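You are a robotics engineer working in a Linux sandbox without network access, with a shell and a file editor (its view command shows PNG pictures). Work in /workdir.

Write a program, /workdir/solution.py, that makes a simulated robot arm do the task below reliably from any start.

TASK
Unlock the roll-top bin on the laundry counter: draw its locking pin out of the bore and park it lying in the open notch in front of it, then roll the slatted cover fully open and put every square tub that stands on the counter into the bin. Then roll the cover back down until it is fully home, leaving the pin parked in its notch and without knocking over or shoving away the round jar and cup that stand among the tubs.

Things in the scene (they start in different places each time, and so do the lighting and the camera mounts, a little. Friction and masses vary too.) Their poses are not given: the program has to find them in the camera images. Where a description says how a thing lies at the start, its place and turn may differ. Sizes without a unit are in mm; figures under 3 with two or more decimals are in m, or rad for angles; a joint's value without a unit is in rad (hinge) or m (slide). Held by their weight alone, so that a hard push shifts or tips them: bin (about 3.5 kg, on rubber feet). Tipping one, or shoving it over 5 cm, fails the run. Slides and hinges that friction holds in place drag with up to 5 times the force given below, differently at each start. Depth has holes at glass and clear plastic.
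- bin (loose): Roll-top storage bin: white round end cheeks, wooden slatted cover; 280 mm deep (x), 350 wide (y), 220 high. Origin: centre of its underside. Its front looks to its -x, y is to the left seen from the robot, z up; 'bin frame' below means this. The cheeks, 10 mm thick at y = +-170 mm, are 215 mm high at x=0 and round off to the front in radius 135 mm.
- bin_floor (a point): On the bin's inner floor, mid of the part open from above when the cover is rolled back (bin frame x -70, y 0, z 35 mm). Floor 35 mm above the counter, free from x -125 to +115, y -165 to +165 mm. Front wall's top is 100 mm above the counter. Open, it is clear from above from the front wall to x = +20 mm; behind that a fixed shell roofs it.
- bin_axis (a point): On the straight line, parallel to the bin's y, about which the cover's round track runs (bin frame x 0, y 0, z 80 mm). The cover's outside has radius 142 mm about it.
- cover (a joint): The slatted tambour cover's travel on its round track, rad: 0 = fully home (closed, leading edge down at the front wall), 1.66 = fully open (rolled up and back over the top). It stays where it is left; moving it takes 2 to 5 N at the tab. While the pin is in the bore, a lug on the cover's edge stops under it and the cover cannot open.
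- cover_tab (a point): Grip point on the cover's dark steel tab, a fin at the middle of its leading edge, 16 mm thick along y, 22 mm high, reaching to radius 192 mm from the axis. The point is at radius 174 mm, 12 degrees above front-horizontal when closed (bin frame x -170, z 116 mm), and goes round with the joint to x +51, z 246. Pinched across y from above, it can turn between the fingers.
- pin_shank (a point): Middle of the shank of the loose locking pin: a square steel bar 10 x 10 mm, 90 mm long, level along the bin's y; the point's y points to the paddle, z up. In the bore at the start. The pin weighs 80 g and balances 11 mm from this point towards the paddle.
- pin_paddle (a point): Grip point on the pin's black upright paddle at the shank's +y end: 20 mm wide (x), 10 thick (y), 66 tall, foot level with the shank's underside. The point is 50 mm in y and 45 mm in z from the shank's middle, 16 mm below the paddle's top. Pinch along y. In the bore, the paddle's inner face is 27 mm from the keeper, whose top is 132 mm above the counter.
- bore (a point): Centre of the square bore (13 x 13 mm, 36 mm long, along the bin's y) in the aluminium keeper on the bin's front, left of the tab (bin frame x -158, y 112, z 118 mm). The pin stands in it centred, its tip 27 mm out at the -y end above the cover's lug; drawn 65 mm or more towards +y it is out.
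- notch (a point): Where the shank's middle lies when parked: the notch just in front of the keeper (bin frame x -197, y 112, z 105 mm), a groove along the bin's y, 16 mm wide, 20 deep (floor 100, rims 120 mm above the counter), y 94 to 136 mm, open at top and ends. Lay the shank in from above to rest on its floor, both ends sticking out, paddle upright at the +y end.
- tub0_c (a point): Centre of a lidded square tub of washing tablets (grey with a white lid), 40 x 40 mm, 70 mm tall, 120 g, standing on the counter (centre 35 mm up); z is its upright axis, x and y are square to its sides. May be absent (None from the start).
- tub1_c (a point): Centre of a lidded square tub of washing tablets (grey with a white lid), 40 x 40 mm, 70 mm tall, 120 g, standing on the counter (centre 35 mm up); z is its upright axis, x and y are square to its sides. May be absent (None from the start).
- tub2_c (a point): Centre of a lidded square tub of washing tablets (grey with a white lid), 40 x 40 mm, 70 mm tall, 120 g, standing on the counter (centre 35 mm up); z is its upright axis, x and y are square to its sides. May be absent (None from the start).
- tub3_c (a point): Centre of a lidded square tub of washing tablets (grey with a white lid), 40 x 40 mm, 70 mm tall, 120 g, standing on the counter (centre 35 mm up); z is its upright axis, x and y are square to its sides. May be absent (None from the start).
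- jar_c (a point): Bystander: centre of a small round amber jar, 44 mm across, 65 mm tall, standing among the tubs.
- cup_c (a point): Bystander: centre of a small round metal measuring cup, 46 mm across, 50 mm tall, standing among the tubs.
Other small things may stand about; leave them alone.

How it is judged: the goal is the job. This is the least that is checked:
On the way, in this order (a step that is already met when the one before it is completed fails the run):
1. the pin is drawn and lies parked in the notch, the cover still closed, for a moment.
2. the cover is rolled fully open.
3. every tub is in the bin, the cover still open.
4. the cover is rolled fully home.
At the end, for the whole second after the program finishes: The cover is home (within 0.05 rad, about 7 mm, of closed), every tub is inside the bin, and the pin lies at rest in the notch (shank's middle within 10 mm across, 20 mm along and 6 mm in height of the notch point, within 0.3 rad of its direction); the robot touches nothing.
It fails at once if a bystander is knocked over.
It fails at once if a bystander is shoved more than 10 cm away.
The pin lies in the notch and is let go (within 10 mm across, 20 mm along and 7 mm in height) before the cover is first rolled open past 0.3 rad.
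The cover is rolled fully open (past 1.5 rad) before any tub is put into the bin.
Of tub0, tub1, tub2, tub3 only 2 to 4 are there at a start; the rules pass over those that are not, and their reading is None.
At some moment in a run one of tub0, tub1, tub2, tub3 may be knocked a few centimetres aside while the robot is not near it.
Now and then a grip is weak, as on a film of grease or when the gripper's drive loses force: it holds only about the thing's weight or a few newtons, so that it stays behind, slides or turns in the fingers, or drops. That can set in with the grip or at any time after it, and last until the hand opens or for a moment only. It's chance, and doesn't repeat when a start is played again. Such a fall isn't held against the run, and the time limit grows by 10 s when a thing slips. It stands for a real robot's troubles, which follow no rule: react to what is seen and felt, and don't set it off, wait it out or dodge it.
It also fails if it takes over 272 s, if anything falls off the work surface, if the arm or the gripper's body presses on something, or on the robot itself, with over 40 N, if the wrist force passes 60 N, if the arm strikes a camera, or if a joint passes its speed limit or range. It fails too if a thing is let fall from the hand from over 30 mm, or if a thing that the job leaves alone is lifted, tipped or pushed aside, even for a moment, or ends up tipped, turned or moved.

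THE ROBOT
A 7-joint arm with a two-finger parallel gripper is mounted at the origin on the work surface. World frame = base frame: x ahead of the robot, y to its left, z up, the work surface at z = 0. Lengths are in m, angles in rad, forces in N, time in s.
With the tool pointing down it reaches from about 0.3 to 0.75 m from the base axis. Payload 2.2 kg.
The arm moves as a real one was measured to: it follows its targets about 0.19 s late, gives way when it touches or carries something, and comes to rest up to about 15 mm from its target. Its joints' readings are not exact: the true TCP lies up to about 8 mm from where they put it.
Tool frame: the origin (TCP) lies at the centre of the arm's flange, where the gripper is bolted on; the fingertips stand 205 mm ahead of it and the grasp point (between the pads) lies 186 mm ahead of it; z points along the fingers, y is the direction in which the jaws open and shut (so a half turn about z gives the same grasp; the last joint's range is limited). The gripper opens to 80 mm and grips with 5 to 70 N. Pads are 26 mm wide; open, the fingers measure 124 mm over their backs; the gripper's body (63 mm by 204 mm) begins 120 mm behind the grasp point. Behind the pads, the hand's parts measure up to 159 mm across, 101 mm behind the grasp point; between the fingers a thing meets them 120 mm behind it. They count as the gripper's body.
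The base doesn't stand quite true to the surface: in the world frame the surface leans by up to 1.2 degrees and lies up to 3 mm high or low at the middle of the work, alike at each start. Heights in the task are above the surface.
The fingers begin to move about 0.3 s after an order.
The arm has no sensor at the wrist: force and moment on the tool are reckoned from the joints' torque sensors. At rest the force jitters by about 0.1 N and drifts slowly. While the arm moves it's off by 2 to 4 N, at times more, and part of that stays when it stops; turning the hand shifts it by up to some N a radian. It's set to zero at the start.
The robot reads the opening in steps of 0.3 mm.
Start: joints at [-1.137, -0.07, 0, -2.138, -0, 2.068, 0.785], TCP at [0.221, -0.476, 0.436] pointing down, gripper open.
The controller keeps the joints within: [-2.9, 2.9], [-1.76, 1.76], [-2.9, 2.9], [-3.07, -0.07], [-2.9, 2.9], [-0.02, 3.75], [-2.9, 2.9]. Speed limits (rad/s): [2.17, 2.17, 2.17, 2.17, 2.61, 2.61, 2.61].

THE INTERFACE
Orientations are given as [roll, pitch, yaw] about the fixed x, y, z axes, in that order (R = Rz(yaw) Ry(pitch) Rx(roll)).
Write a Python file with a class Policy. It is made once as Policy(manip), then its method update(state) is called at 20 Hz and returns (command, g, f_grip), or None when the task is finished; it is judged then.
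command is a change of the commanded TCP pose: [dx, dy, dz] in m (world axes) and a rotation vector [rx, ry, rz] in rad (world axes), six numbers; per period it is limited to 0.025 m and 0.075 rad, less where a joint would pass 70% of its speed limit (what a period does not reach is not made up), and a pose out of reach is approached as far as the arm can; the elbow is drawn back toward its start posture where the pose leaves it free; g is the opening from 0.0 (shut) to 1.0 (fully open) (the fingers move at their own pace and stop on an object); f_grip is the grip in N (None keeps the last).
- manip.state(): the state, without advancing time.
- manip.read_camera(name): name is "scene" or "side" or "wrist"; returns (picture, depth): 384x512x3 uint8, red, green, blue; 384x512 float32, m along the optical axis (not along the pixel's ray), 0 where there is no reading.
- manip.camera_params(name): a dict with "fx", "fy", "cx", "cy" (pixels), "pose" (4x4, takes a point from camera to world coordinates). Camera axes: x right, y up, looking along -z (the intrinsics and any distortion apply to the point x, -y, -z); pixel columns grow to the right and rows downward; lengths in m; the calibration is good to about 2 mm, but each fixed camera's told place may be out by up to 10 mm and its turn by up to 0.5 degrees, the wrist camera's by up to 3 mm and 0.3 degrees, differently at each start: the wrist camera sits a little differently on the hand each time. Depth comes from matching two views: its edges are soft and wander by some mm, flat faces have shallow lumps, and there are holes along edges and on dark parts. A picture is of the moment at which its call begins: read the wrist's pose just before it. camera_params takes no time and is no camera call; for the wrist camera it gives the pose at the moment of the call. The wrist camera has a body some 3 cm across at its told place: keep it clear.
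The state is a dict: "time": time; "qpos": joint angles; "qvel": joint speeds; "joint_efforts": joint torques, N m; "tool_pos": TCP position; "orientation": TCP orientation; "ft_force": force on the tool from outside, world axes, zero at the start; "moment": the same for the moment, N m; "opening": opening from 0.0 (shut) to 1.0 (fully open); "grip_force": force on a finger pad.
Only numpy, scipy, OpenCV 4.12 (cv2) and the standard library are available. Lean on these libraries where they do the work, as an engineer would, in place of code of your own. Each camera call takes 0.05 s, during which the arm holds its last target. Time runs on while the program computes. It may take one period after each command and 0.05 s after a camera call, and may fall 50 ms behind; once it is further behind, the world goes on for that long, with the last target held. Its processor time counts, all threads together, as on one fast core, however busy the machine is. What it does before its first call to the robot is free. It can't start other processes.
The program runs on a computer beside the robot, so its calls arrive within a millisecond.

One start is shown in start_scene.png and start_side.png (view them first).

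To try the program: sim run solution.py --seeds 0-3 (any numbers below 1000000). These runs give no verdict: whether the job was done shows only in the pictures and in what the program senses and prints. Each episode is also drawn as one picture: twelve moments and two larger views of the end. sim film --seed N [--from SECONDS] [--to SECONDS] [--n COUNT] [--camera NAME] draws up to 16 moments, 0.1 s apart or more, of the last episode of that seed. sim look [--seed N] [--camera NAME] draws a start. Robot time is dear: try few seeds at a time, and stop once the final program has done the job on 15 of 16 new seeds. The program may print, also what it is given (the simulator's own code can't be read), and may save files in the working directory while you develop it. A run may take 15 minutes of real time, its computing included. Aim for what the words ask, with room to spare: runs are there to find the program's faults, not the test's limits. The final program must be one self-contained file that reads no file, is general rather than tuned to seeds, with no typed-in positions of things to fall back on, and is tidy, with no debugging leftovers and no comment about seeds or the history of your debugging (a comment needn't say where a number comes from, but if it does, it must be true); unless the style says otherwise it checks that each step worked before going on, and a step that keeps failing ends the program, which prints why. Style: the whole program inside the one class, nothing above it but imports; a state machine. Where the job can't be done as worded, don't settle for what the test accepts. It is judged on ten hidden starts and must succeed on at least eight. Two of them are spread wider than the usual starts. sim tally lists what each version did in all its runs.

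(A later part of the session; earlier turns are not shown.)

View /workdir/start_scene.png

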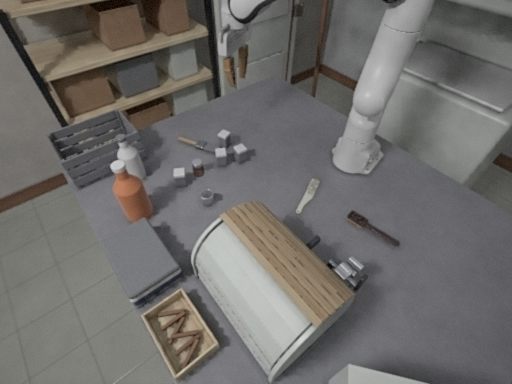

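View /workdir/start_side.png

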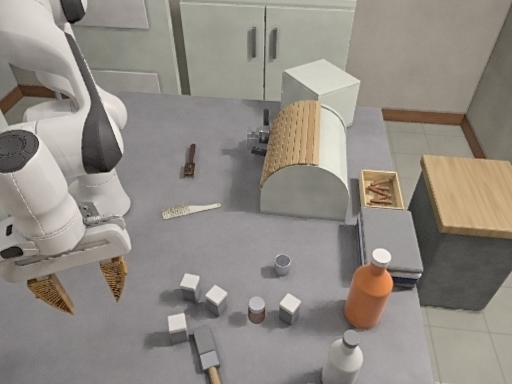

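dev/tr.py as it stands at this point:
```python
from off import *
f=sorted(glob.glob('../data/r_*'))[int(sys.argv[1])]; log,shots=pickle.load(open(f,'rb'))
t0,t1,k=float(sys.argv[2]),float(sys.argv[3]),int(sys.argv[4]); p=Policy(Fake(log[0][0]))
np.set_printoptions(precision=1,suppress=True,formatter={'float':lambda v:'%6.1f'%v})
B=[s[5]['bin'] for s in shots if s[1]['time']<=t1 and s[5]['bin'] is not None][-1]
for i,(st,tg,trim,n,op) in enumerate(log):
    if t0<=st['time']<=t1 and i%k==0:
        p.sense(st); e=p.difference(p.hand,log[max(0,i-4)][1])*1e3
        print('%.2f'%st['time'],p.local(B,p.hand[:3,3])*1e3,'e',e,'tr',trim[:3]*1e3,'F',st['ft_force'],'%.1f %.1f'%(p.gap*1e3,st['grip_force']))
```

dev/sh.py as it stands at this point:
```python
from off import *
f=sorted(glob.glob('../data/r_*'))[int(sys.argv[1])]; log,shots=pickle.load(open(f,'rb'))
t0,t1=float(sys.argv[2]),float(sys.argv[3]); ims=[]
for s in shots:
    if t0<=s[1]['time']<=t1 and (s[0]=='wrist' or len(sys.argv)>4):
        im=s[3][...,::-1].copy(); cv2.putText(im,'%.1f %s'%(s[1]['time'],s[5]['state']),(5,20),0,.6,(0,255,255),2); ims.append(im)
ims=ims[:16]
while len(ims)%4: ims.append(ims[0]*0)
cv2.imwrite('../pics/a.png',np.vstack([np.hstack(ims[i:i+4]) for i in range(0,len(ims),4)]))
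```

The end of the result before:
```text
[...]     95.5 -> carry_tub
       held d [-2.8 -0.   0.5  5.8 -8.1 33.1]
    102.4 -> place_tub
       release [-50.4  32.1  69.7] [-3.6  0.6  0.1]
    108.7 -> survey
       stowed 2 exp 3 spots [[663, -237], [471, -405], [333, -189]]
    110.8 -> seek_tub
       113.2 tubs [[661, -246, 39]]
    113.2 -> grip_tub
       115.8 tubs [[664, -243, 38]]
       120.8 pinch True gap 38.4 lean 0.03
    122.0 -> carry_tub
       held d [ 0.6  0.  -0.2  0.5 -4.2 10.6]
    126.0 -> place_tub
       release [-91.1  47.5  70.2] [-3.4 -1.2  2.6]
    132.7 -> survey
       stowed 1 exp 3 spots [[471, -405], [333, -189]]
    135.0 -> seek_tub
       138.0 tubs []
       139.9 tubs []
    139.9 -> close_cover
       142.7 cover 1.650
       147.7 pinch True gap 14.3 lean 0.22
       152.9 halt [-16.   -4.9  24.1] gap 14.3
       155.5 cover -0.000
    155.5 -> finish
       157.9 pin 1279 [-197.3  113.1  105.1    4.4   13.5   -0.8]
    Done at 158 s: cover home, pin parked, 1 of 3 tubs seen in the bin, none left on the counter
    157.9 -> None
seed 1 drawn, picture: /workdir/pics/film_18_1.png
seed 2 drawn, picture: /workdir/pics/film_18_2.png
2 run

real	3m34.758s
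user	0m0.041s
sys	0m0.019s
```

```bash
cd /workdir/dev; python3 tr.py -1 147.5 153.5 3; python3 tr.py -1 36.8 42.5 4; python3 tr.py -1 72 79 4; python3 sh.py -1 45 160
```

View /workdir/pics/a.png

View /workdir/pics/film_18_2.png

```text
147.57 [  52.1    3.1  247.4] e [   2.1    0.5    0.8    1.5   -7.0   -0.2] tr [  -2.7    2.0    9.1] F [  -2.9    0.4    0.3] 14.5 21.0
147.72 [  52.1    3.1  247.5] e [   2.2    0.5    0.9    1.3   -7.0   -0.2] tr [  -2.7    2.0    9.1] F [  -2.5    0.1   -0.7] 14.3 25.0
147.88 [  52.1    3.1  247.5] e [   2.4    0.4    0.8    0.9   -6.9   -0.2] tr [  -2.7    2.0    9.1] F [  -1.9    0.2   -1.2] 14.3 25.0
148.03 [  52.0    3.1  247.5] e [   4.2    0.2    0.3    0.6   -6.7   -0.1] tr [  -2.7    2.0    9.1] F [  -1.1   -0.1   -1.3] 14.3 25.0
148.18 [  52.0    3.2  247.5] e [   7.3   -0.2   -0.5    0.3   -6.6   -0.0] tr [  -2.7    2.0    9.1] F [  -0.2   -0.4   -1.6] 14.3 25.0
148.32 [  51.9    3.2  247.6] e [  12.1   -0.7   -1.6    0.0   -6.5    0.1] tr [  -2.7    2.0    9.1] F [   1.3   -0.9   -3.5] 14.3 25.0
148.47 [  51.6    3.3  247.7] e [  19.1   -1.5   -2.9   -0.1   -6.4   -0.3] tr [  -2.7    2.0    9.1] F [   4.1   -1.4   -4.9] 14.3 25.0
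148.62 [  48.7    3.3  248.5] e [  26.0   -2.4   -3.7   -0.0   -6.0   -1.0] tr [  -2.7    2.0    9.1] F [   5.2   -2.7   -6.4] 14.3 25.0
148.78 [  41.4    3.1  250.4] e [  30.1   -3.1   -3.1    0.1   -4.8   -1.7] tr [  -2.7    2.0    9.1] F [   6.8   -3.0   -6.5] 14.3 25.0
148.93 [  31.8    3.0  252.5] e [  32.8   -3.6   -1.7    0.0   -3.2   -2.6] tr [  -2.7    2.0    9.1] F [   8.4   -3.9   -6.6] 14.3 25.0
149.07 [  20.6    2.8  254.2] e [  34.9   -4.1    0.2   -0.4   -3.9   -3.4] tr [  -2.7    2.0    9.1] F [   8.6   -3.6   -6.1] 14.3 25.0
149.22 [   8.1    2.6  255.3] e [  36.4   -4.5    2.4   -0.4   -6.0   -4.0] tr [  -2.7    2.0    9.1] F [   9.8   -4.0   -6.2] 14.3 25.0
149.38 [  -5.2    2.4  255.5] e [  37.4   -4.8    5.0   -0.0   -8.6   -4.3] tr [  -2.7    2.0    9.1] F [   8.6   -4.2   -4.5] 14.5 25.0
149.53 [ -18.4    2.2  254.7] e [  37.7   -5.1    7.6    0.7  -11.4   -4.4] tr [  -2.7    2.0    9.1] F [   9.1   -4.5   -4.2] 14.5 25.0
149.68 [ -31.0    2.0  253.0] e [  37.8   -5.3   10.4    1.3  -14.4   -4.5] tr [  -2.7    2.0    9.1] F [   9.4   -3.5   -2.7] 14.5 25.0
149.82 [ -43.2    1.9  250.5] e [  37.8   -5.4   13.3    1.9  -17.4   -4.6] tr [  -2.7    2.0    9.1] F [   8.1   -5.4   -0.0] 14.5 25.0
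149.97 [ -55.0    1.8  247.3] e [  37.6   -5.6   16.5    2.5  -20.1   -4.8] tr [  -2.7    2.0    9.1] F [   8.6   -5.8   -0.1] 14.5 25.0
150.12 [ -66.6    1.7  243.1] e [  37.2   -5.6   19.7    3.0  -22.6   -5.0] tr [  -2.7    2.0    9.1] F [   7.0   -4.7    2.8] 14.5 25.0
150.28 [ -78.2    1.6  238.1] e [  36.5   -5.7   23.0    3.5  -24.6   -5.2] tr [  -2.7    2.0    9.1] F [   6.5   -5.1    4.8] 14.5 25.0
150.43 [ -89.8    1.6  232.0] e [  35.2   -5.6   26.1    3.8  -25.7   -5.5] tr [  -2.7    2.0    9.1] F [   4.9   -5.2    5.9] 14.5 25.0
150.57 [-101.3    1.5  224.7] e [  33.2   -5.5   28.8    3.9  -25.7   -5.9] tr [  -2.7    2.0    9.1] F [   5.0   -5.9    8.0] 14.3 25.0
150.72 [-112.7    1.5  216.1] e [  30.5   -5.3   30.9    3.7  -24.2   -6.3] tr [  -2.7    2.0    9.1] F [   2.0   -6.0    8.8] 14.3 25.0
150.88 [-123.7    1.5  206.3] e [  27.1   -4.9   31.9    3.0  -20.9   -6.7] tr [  -2.7    2.0    9.1] F [   0.6   -4.6    9.5] 14.3 25.0
151.03 [-134.1    1.5  195.2] e [  22.9   -4.5   31.5    1.9  -15.4   -6.9] tr [  -2.7    2.0    9.1] F [  -1.8   -5.0   10.6] 14.3 25.0
151.18 [-142.9    1.5  184.4] e [  18.9   -4.1   30.8    1.4   -9.6   -5.6] tr [  -2.7    2.0    9.1] F [  -2.5   -3.3    8.7] 14.3 25.0
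151.32 [-149.0    1.5  175.5] e [  16.1   -3.8   31.1    1.8   -6.1   -3.7] tr [  -2.7    2.0    9.1] F [  -2.3   -4.5    9.9] 14.3 25.0
151.47 [-154.4    1.6  166.6] e [  13.4   -3.5   30.8    0.6    0.0   -2.0] tr [  -2.7    2.0    9.1] F [  -5.1   -4.2   10.1] 14.3 25.0
151.62 [-159.3    1.7  157.2] e [  10.6   -3.1   29.9   -1.4    6.3   -0.6] tr [  -2.7    2.0    9.1] F [  -4.1   -3.0    9.9] 14.3 25.0
151.78 [-163.6    1.8  147.7] e [   8.1   -2.8   28.4   -3.4   10.7    0.4] tr [  -2.7    2.0    9.1] F [  -6.1   -1.4    8.7] 14.3 25.0
151.93 [-167.2    1.9  138.6] e [   5.8   -2.5   26.7   -4.6   12.6    1.0] tr [  -2.7    2.0    9.1] F [  -7.5   -1.7    8.1] 14.3 25.0
152.07 [-169.9    2.0  130.4] e [   3.8   -2.2   24.9   -5.0   12.6    1.2] tr [  -2.7    2.0    9.1] F [  -7.8   -4.1    7.0] 14.3 25.0
152.22 [-172.0    2.2  123.4] e [   2.1   -1.8   23.2   -5.2   11.6    1.6] tr [  -2.7    2.0    9.1] F [  -7.6   -3.0    7.4] 14.3 25.0
152.38 [-173.4    2.3  117.7] e [   0.8   -1.6   21.7   -5.3   10.1    1.5] tr [  -2.7    2.0    9.1] F [  -6.5   -3.3    7.7] 14.3 25.0
152.53 [-173.6    2.3  116.3] e [   0.7   -1.5   23.7   -6.1    6.2    1.0] tr [  -2.7    2.0    9.1] F [ -14.1   -3.5   18.4] 14.3 25.0
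152.68 [-173.6    2.4  116.2] e [   0.6   -1.4   26.4   -6.6    1.6    0.9] tr [  -2.7    2.0    9.1] F [ -14.0   -4.4   20.1] 14.3 25.0
152.82 [-173.6    2.4  116.2] e [   0.7   -1.4   29.4   -6.3   -3.6    0.7] tr [  -2.7    2.0    9.1] F [ -15.2   -4.8   23.2] 14.3 25.0
152.97 [-173.5    2.5  116.3] e [   1.0   -1.4   32.7   -5.0   -8.1    0.5] tr [  -2.7    2.0    9.1] F [ -13.5   -3.9   16.9] 14.3 25.0
153.12 [-173.5    2.4  116.9] e [   0.0   -0.0    0.8    0.8   -3.5   -0.1] tr [  -2.7    2.0    9.1] F [  -7.1   -0.9    4.8] 14.3 25.0
153.28 [-173.6    2.3  116.6] e [  -0.1   -0.1    0.5    0.6   -2.9   -0.3] tr [  -2.7    2.0    9.1] F [  -1.3   -0.4    0.3] 20.5 0.0
153.43 [-174.1    2.0  115.5] e [  -0.6   -0.4   -0.6    0.1   -0.5   -0.6] tr [  -2.7    2.0    9.1] F [  -1.8   -0.8   -0.1] 34.8 0.0
36.82 [-169.8    1.9  118.0] e [   1.2   -0.0    0.9   -2.6   -1.9   -1.2] tr [  -0.3   -1.2    6.3] F [   2.1    1.5   -5.8] 14.0 25.0
37.02 [-169.8    1.9  118.0] e [   1.3   -0.0    0.9   -2.6   -1.9   -1.2] tr [  -0.3   -1.2    6.3] F [   2.2    1.4   -5.9] 14.0 25.0
37.22 [-169.8    1.9  118.0] e [   1.2   -0.0    0.6   -2.3   -1.8   -1.8] tr [  -0.3   -1.2    6.3] F [   2.5    1.2   -5.9] 14.0 25.0
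37.42 [-169.8    1.9  118.0] e [   0.7    0.1   -1.9   -0.5   -1.3   -4.3] tr [  -0.3   -1.2    6.3] F [   2.4    0.5   -6.2] 14.0 25.0
37.62 [-169.6    1.9  118.5] e [  -0.5    0.2   -7.2    0.7    2.5   -4.6] tr [  -0.3   -1.2    6.3] F [   2.9    1.6   -8.6] 14.0 25.0
37.82 [-168.6    1.8  121.9] e [  -2.2    0.3  -13.6   -1.6   11.1   -3.5] tr [  -0.3   -1.2    6.3] F [   1.3    1.4   -8.8] 14.0 25.0
38.02 [-166.0    1.7  130.8] e [  -4.4    0.5  -18.1   -5.0   16.0   -2.4] tr [  -0.3   -1.2    6.3] F [   0.6    2.1  -11.1] 14.3 25.0
38.22 [-162.3    1.5  141.4] e [  -7.4    0.8  -22.7   -7.2   21.5   -2.3] tr [  -0.3   -1.2    6.3] F [  -0.6    2.3  -13.9] 14.3 25.0
38.42 [-156.9    1.4  153.7] e [ -10.8    1.1  -25.7   -9.4   28.3   -2.6] tr [  -0.3   -1.2    6.3] F [  -2.6    1.6  -11.4] 14.3 25.0
38.62 [-149.2    1.3  168.0] e [ -13.9    1.4  -26.7  -10.5   32.5   -2.9] tr [  -0.3   -1.2    6.3] F [  -3.6    2.8  -11.4] 14.3 25.0
38.82 [-140.1    1.2  181.9] e [ -17.0    1.7  -26.7  -10.8   35.7   -3.1] tr [  -0.3   -1.2    6.3] F [  -3.7    4.0  -11.6] 14.3 25.0
39.02 [-128.6    1.1  196.3] e [ -19.1    2.0  -24.4   -8.3   30.6   -2.8] tr [  -0.3   -1.2    6.3] F [  -2.9    3.1  -13.0] 14.3 25.0
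39.22 [-117.8    1.1  207.3] e [ -22.5    2.4  -23.7   -7.5   33.0   -3.0] tr [  -0.3   -1.2    6.3] F [  -5.9    1.7  -11.8] 14.3 25.0
39.42 [-106.7    1.1  216.8] e [ -26.5    2.9  -22.9   -7.7   38.2   -3.0] tr [  -0.3   -1.2    6.3] F [  -7.3   -0.7   -9.5] 14.3 25.0
39.62 [ -93.2    1.1  226.3] e [ -29.8    3.3  -20.9   -7.4   40.9   -3.1] tr [  -0.3   -1.2    6.3] F [  -9.3    1.0   -7.8] 14.3 25.0
39.82 [ -77.4    1.2  235.3] e [ -32.1    3.7  -18.0   -6.5   41.6   -3.3] tr [  -0.3   -1.2    6.3] F [  -9.8    3.6   -6.4] 14.3 25.0
40.02 [ -60.4    1.2  242.7] e [ -33.1    3.9  -14.5   -5.6   40.8   -3.7] tr [  -0.3   -1.2    6.3] F [ -11.8    1.5   -4.3] 14.3 25.0
40.22 [ -43.2    1.4  248.2] e [ -33.0    4.0  -10.7   -4.8   38.5   -4.0] tr [  -0.3   -1.2    6.3] F [ -10.2   -0.5   -2.3] 14.3 25.0
40.42 [ -26.2    1.6  251.8] e [ -31.7    4.0   -7.1   -3.6   30.7   -3.7] tr [  -0.3   -1.2    6.3] F [ -10.4    1.4   -1.6] 14.3 25.0
40.62 [ -12.7    1.7  253.5] e [ -32.1    4.2   -4.1   -3.2   23.5   -2.8] tr [  -0.3   -1.2    6.3] F [ -11.5    2.5    0.3] 14.3 25.0
40.82 [  -1.1    1.9  254.0] e [ -33.3    4.4   -1.3   -2.9   16.9   -1.8] tr [  -0.3   -1.2    6.3] F [ -10.7    3.3    0.9] 14.3 25.0
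41.02 [  12.2    2.1  253.8] e [ -32.7    4.5    1.4   -0.9    4.4   -0.5] tr [  -0.3   -1.2    6.3] F [  -9.3    1.7    1.9] 14.3 25.0
41.22 [  25.1    2.3  252.6] e [ -31.3    4.5    3.7    0.7   -5.1    0.3] tr [  -0.3   -1.2    6.3] F [  -9.2    1.5    3.3] 14.3 25.0
41.42 [  36.1    2.5  250.7] e [ -29.5    4.5    5.4    1.0   -8.4    0.4] tr [  -0.3   -1.2    6.3] F [  -9.5    1.4    2.8] 14.3 25.0
41.62 [  45.2    2.7  248.6] e [ -27.2    4.3    6.5    1.0  -10.2    0.4] tr [  -0.3   -1.2    6.3] F [  -8.7    1.8    3.1] 14.3 25.0
41.82 [  52.2    2.8  246.7] e [ -24.5    4.1    7.0    1.0  -11.2    0.4] tr [  -0.3   -1.2    6.3] F [  -9.2    0.4    3.4] 14.3 25.0
42.02 [  55.6    2.9  245.7] e [ -23.1    4.0    7.4    1.0  -12.0    0.4] tr [  -0.3   -1.2    6.3] F [  -5.3    1.9   -0.6] 14.3 25.0
42.22 [  55.7    3.1  245.7] e [   2.1    0.0   -0.5    1.2   -4.6    0.6] tr [  -0.3   -1.2    6.3] F [  -4.3   -0.5   -0.9] 16.3 0.1
42.42 [  58.5    3.6  246.9] e [   4.9    0.2    0.7    3.9  -15.6    0.6] tr [  -0.3   -1.2    6.3] F [  -2.3   -0.8    0.9] 34.8 0.0
72.13 [ -47.5  -55.8  314.7] e [ -12.4   -9.5    5.2  -17.8    5.5  -70.4] tr [  -9.6   -1.6   11.5] F [  -2.5   -0.0   -0.3] 38.4 29.9
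72.33 [ -45.2   -2.0  315.0] e [ -13.9   -6.1    5.0   -3.3    6.1  -65.0] tr [  -9.6   -1.6   11.5] F [  -0.9   -0.7   -1.1] 38.4 29.9
72.53 [ -41.9   32.4  314.4] e [ -12.8   -3.4    3.9    1.8   10.5  -53.8] tr [  -8.6   -1.2   11.0] F [  -1.9    0.3   -2.2] 38.4 29.9
72.73 [ -38.9   45.5  311.8] e [  -9.9    1.5    3.2    1.9   14.9  -31.7] tr [  -6.6   -0.7   10.1] F [  -2.2   -0.4    0.3] 38.4 29.9
72.93 [ -36.1   45.4  290.7] e [  -6.6    0.8   17.3   -0.6   25.7  -20.1] tr [  -6.6   -0.7   10.1] F [  -3.5   -2.2    0.6] 38.4 29.9
73.13 [ -34.6   45.6  241.1] e [  -4.1    0.0   17.7   -0.8   33.3  -14.4] tr [  -6.6   -0.7   10.1] F [  -3.3   -0.4   -1.2] 38.4 29.9
73.33 [ -36.7   45.7  202.8] e [  -5.3   -0.2    4.7   -2.0   42.8   -8.1] tr [  -4.1   -0.6    6.5] F [  -3.3   -1.6   -3.2] 38.4 29.9
73.53 [ -33.8   47.1  197.0] e [  -2.2    0.7   -1.0   -0.9   29.2   -5.5] tr [  -2.3   -0.7    6.7] F [  -3.6   -1.2   -1.0] 38.4 29.9
73.73 [ -29.7   48.8  197.4] e [   2.1    1.9   -0.6    0.9   13.3   -3.9] tr [  -2.6   -1.5    7.0] F [  -2.6   -0.2   -1.9] 38.4 29.9
73.93 [ -28.6   48.7  196.6] e [   3.2    1.6   -1.4    0.5    4.2   -3.8] tr [  -4.1   -2.4    7.6] F [  -2.8   -0.5   -0.7] 38.4 29.9
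74.42 [ -30.2   46.4  197.4] e [   1.4    0.2   -0.4   -2.4   -2.1   -3.8] tr [  -4.9   -2.6    7.8] F [  -1.8   -0.2    1.1] 38.4 29.9
74.62 [ -30.5   36.2  194.6] e [   2.9    2.5    0.2   -6.9   -3.1   -1.3] tr [  -4.9   -2.6    7.8] F [  -2.2    1.3   -1.3] 38.4 29.9
74.83 [ -31.3   13.7  188.3] e [   4.8    3.0    0.3  -14.8   -3.9    1.0] tr [  -4.9   -2.6    7.8] F [  -1.5    0.2   -2.2] 38.4 29.9
75.03 [ -33.5  -13.8  181.1] e [   5.5    1.6    0.1  -21.8   -4.3    2.7] tr [  -4.9   -2.6    7.8] F [  -2.6   -0.9   -1.5] 38.4 29.9
75.22 [ -36.4  -38.4  175.2] e [   4.7   -1.7   -0.0  -26.3   -4.5    3.6] tr [  -6.1   -2.3    7.8] F [  -2.1   -0.7   -1.8] 38.4 29.9
75.42 [ -39.7  -50.3  172.3] e [   2.0   -4.5   -0.6  -23.8   -3.8    4.2] tr [  -7.7   -0.6    8.0] F [  -2.8   -1.7   -1.8] 38.4 29.9
75.62 [ -42.7  -49.5  172.6] e [  -0.9   -3.3   -0.3  -11.8   -2.8    3.8] tr [  -7.7    1.5    8.3] F [  -4.0   -0.7   -1.5] 38.4 29.9
75.83 [ -43.5  -47.7  173.5] e [  -1.5   -1.4    0.5   -2.8   -2.7    2.2] tr [  -7.0    2.5    8.1] F [  -2.8   -1.9   -0.7] 38.4 29.9
76.03 [ -43.8  -46.9  173.5] e [  -1.6   -0.6    0.5    0.9   -2.1    0.7] tr [  -6.2    2.9    7.9] F [  -3.1   -2.8    0.1] 38.4 29.9
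76.22 [ -44.4  -47.1  170.9] e [  -2.3   -0.7    5.8    2.1   -4.7   -0.0] tr [  -5.8    3.0    7.5] F [  -1.9   -0.7   -0.0] 38.4 29.9
76.42 [ -46.3  -47.3  156.9] e [  -3.9   -0.9   10.6    3.7   -6.9   -0.0] tr [  -5.8    3.0    7.5] F [  -3.0    0.4   -0.6] 38.4 29.9
76.62 [ -47.9  -46.8  134.4] e [  -4.9   -0.6    9.8    5.8   -5.0    0.3] tr [  -5.8    3.0    7.5] F [  -3.3   -1.5   -1.3] 38.4 29.9
76.83 [ -48.6  -46.3  114.6] e [  -5.1   -0.3    6.8    7.5   -2.4    0.3] tr [  -3.2    3.2    3.6] F [  -1.9   -0.2   -2.0] 38.4 29.9
77.03 [ -48.0  -45.6  103.6] e [  -4.2    0.2    0.5    8.2   -0.4    0.7] tr [  -1.0    3.2    2.0] F [  -2.5   -0.5   -1.7] 38.4 29.9
77.22 [ -47.8  -45.1  100.7] e [  -3.9    0.6   -2.2    8.0   -0.4    1.4] tr [   1.0    3.0    2.9] F [  -2.2   -1.3   -1.5] 38.4 29.9
77.42 [ -47.3  -44.7   99.5] e [  -3.4    0.9    0.3    7.8   -1.6    2.0] tr [   2.8    2.6    3.3] F [  -1.9   -0.5   -1.0] 38.4 29.9
77.62 [ -46.5  -44.4   95.0] e [  -2.4    1.0    2.0    7.6   -1.3    2.1] tr [   4.3    2.1    2.5] F [  -1.8   -1.1   -0.3] 38.4 29.9
77.83 [ -45.5  -44.2   88.4] e [  -1.3    1.0    0.7    7.4    0.7    1.9] tr [   5.1    1.6    1.8] F [  -2.0    0.3   -0.6] 38.4 29.9
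78.03 [ -43.8  -43.5   87.1] e [   0.5    1.5    1.1    7.2   -0.3    2.4] tr [   5.1    1.6    1.8] F [  -3.0   -0.5   -0.6] 38.4 29.9
78.22 [ -43.7  -43.5   87.1] e [   1.6    0.4    0.2   -0.0   -1.6    0.5] tr [   5.1    1.6    1.8] F [  -2.8   -0.6   -1.2] 40.7 0.0
78.42 [ -43.2  -43.7   87.4] e [   2.1    0.2    0.5   -0.1   -2.5   -0.0] tr [   5.1    1.6    1.8] F [  -2.0   -1.4   -1.1] 57.8 0.0
78.62 [ -42.9  -43.7   87.6] e [   2.4    0.1    0.7   -0.3   -3.0   -0.1] tr [   4.8    1.6    1.7] F [  -2.1   -1.5   -1.2] 59.9 0.0
78.83 [ -42.5  -43.6   87.8] e [   2.8    0.2    0.1   -0.4   -3.6   -0.0] tr [   3.5    1.5    1.4] F [  -2.1   -1.1   -1.5] 59.9 0.0
```

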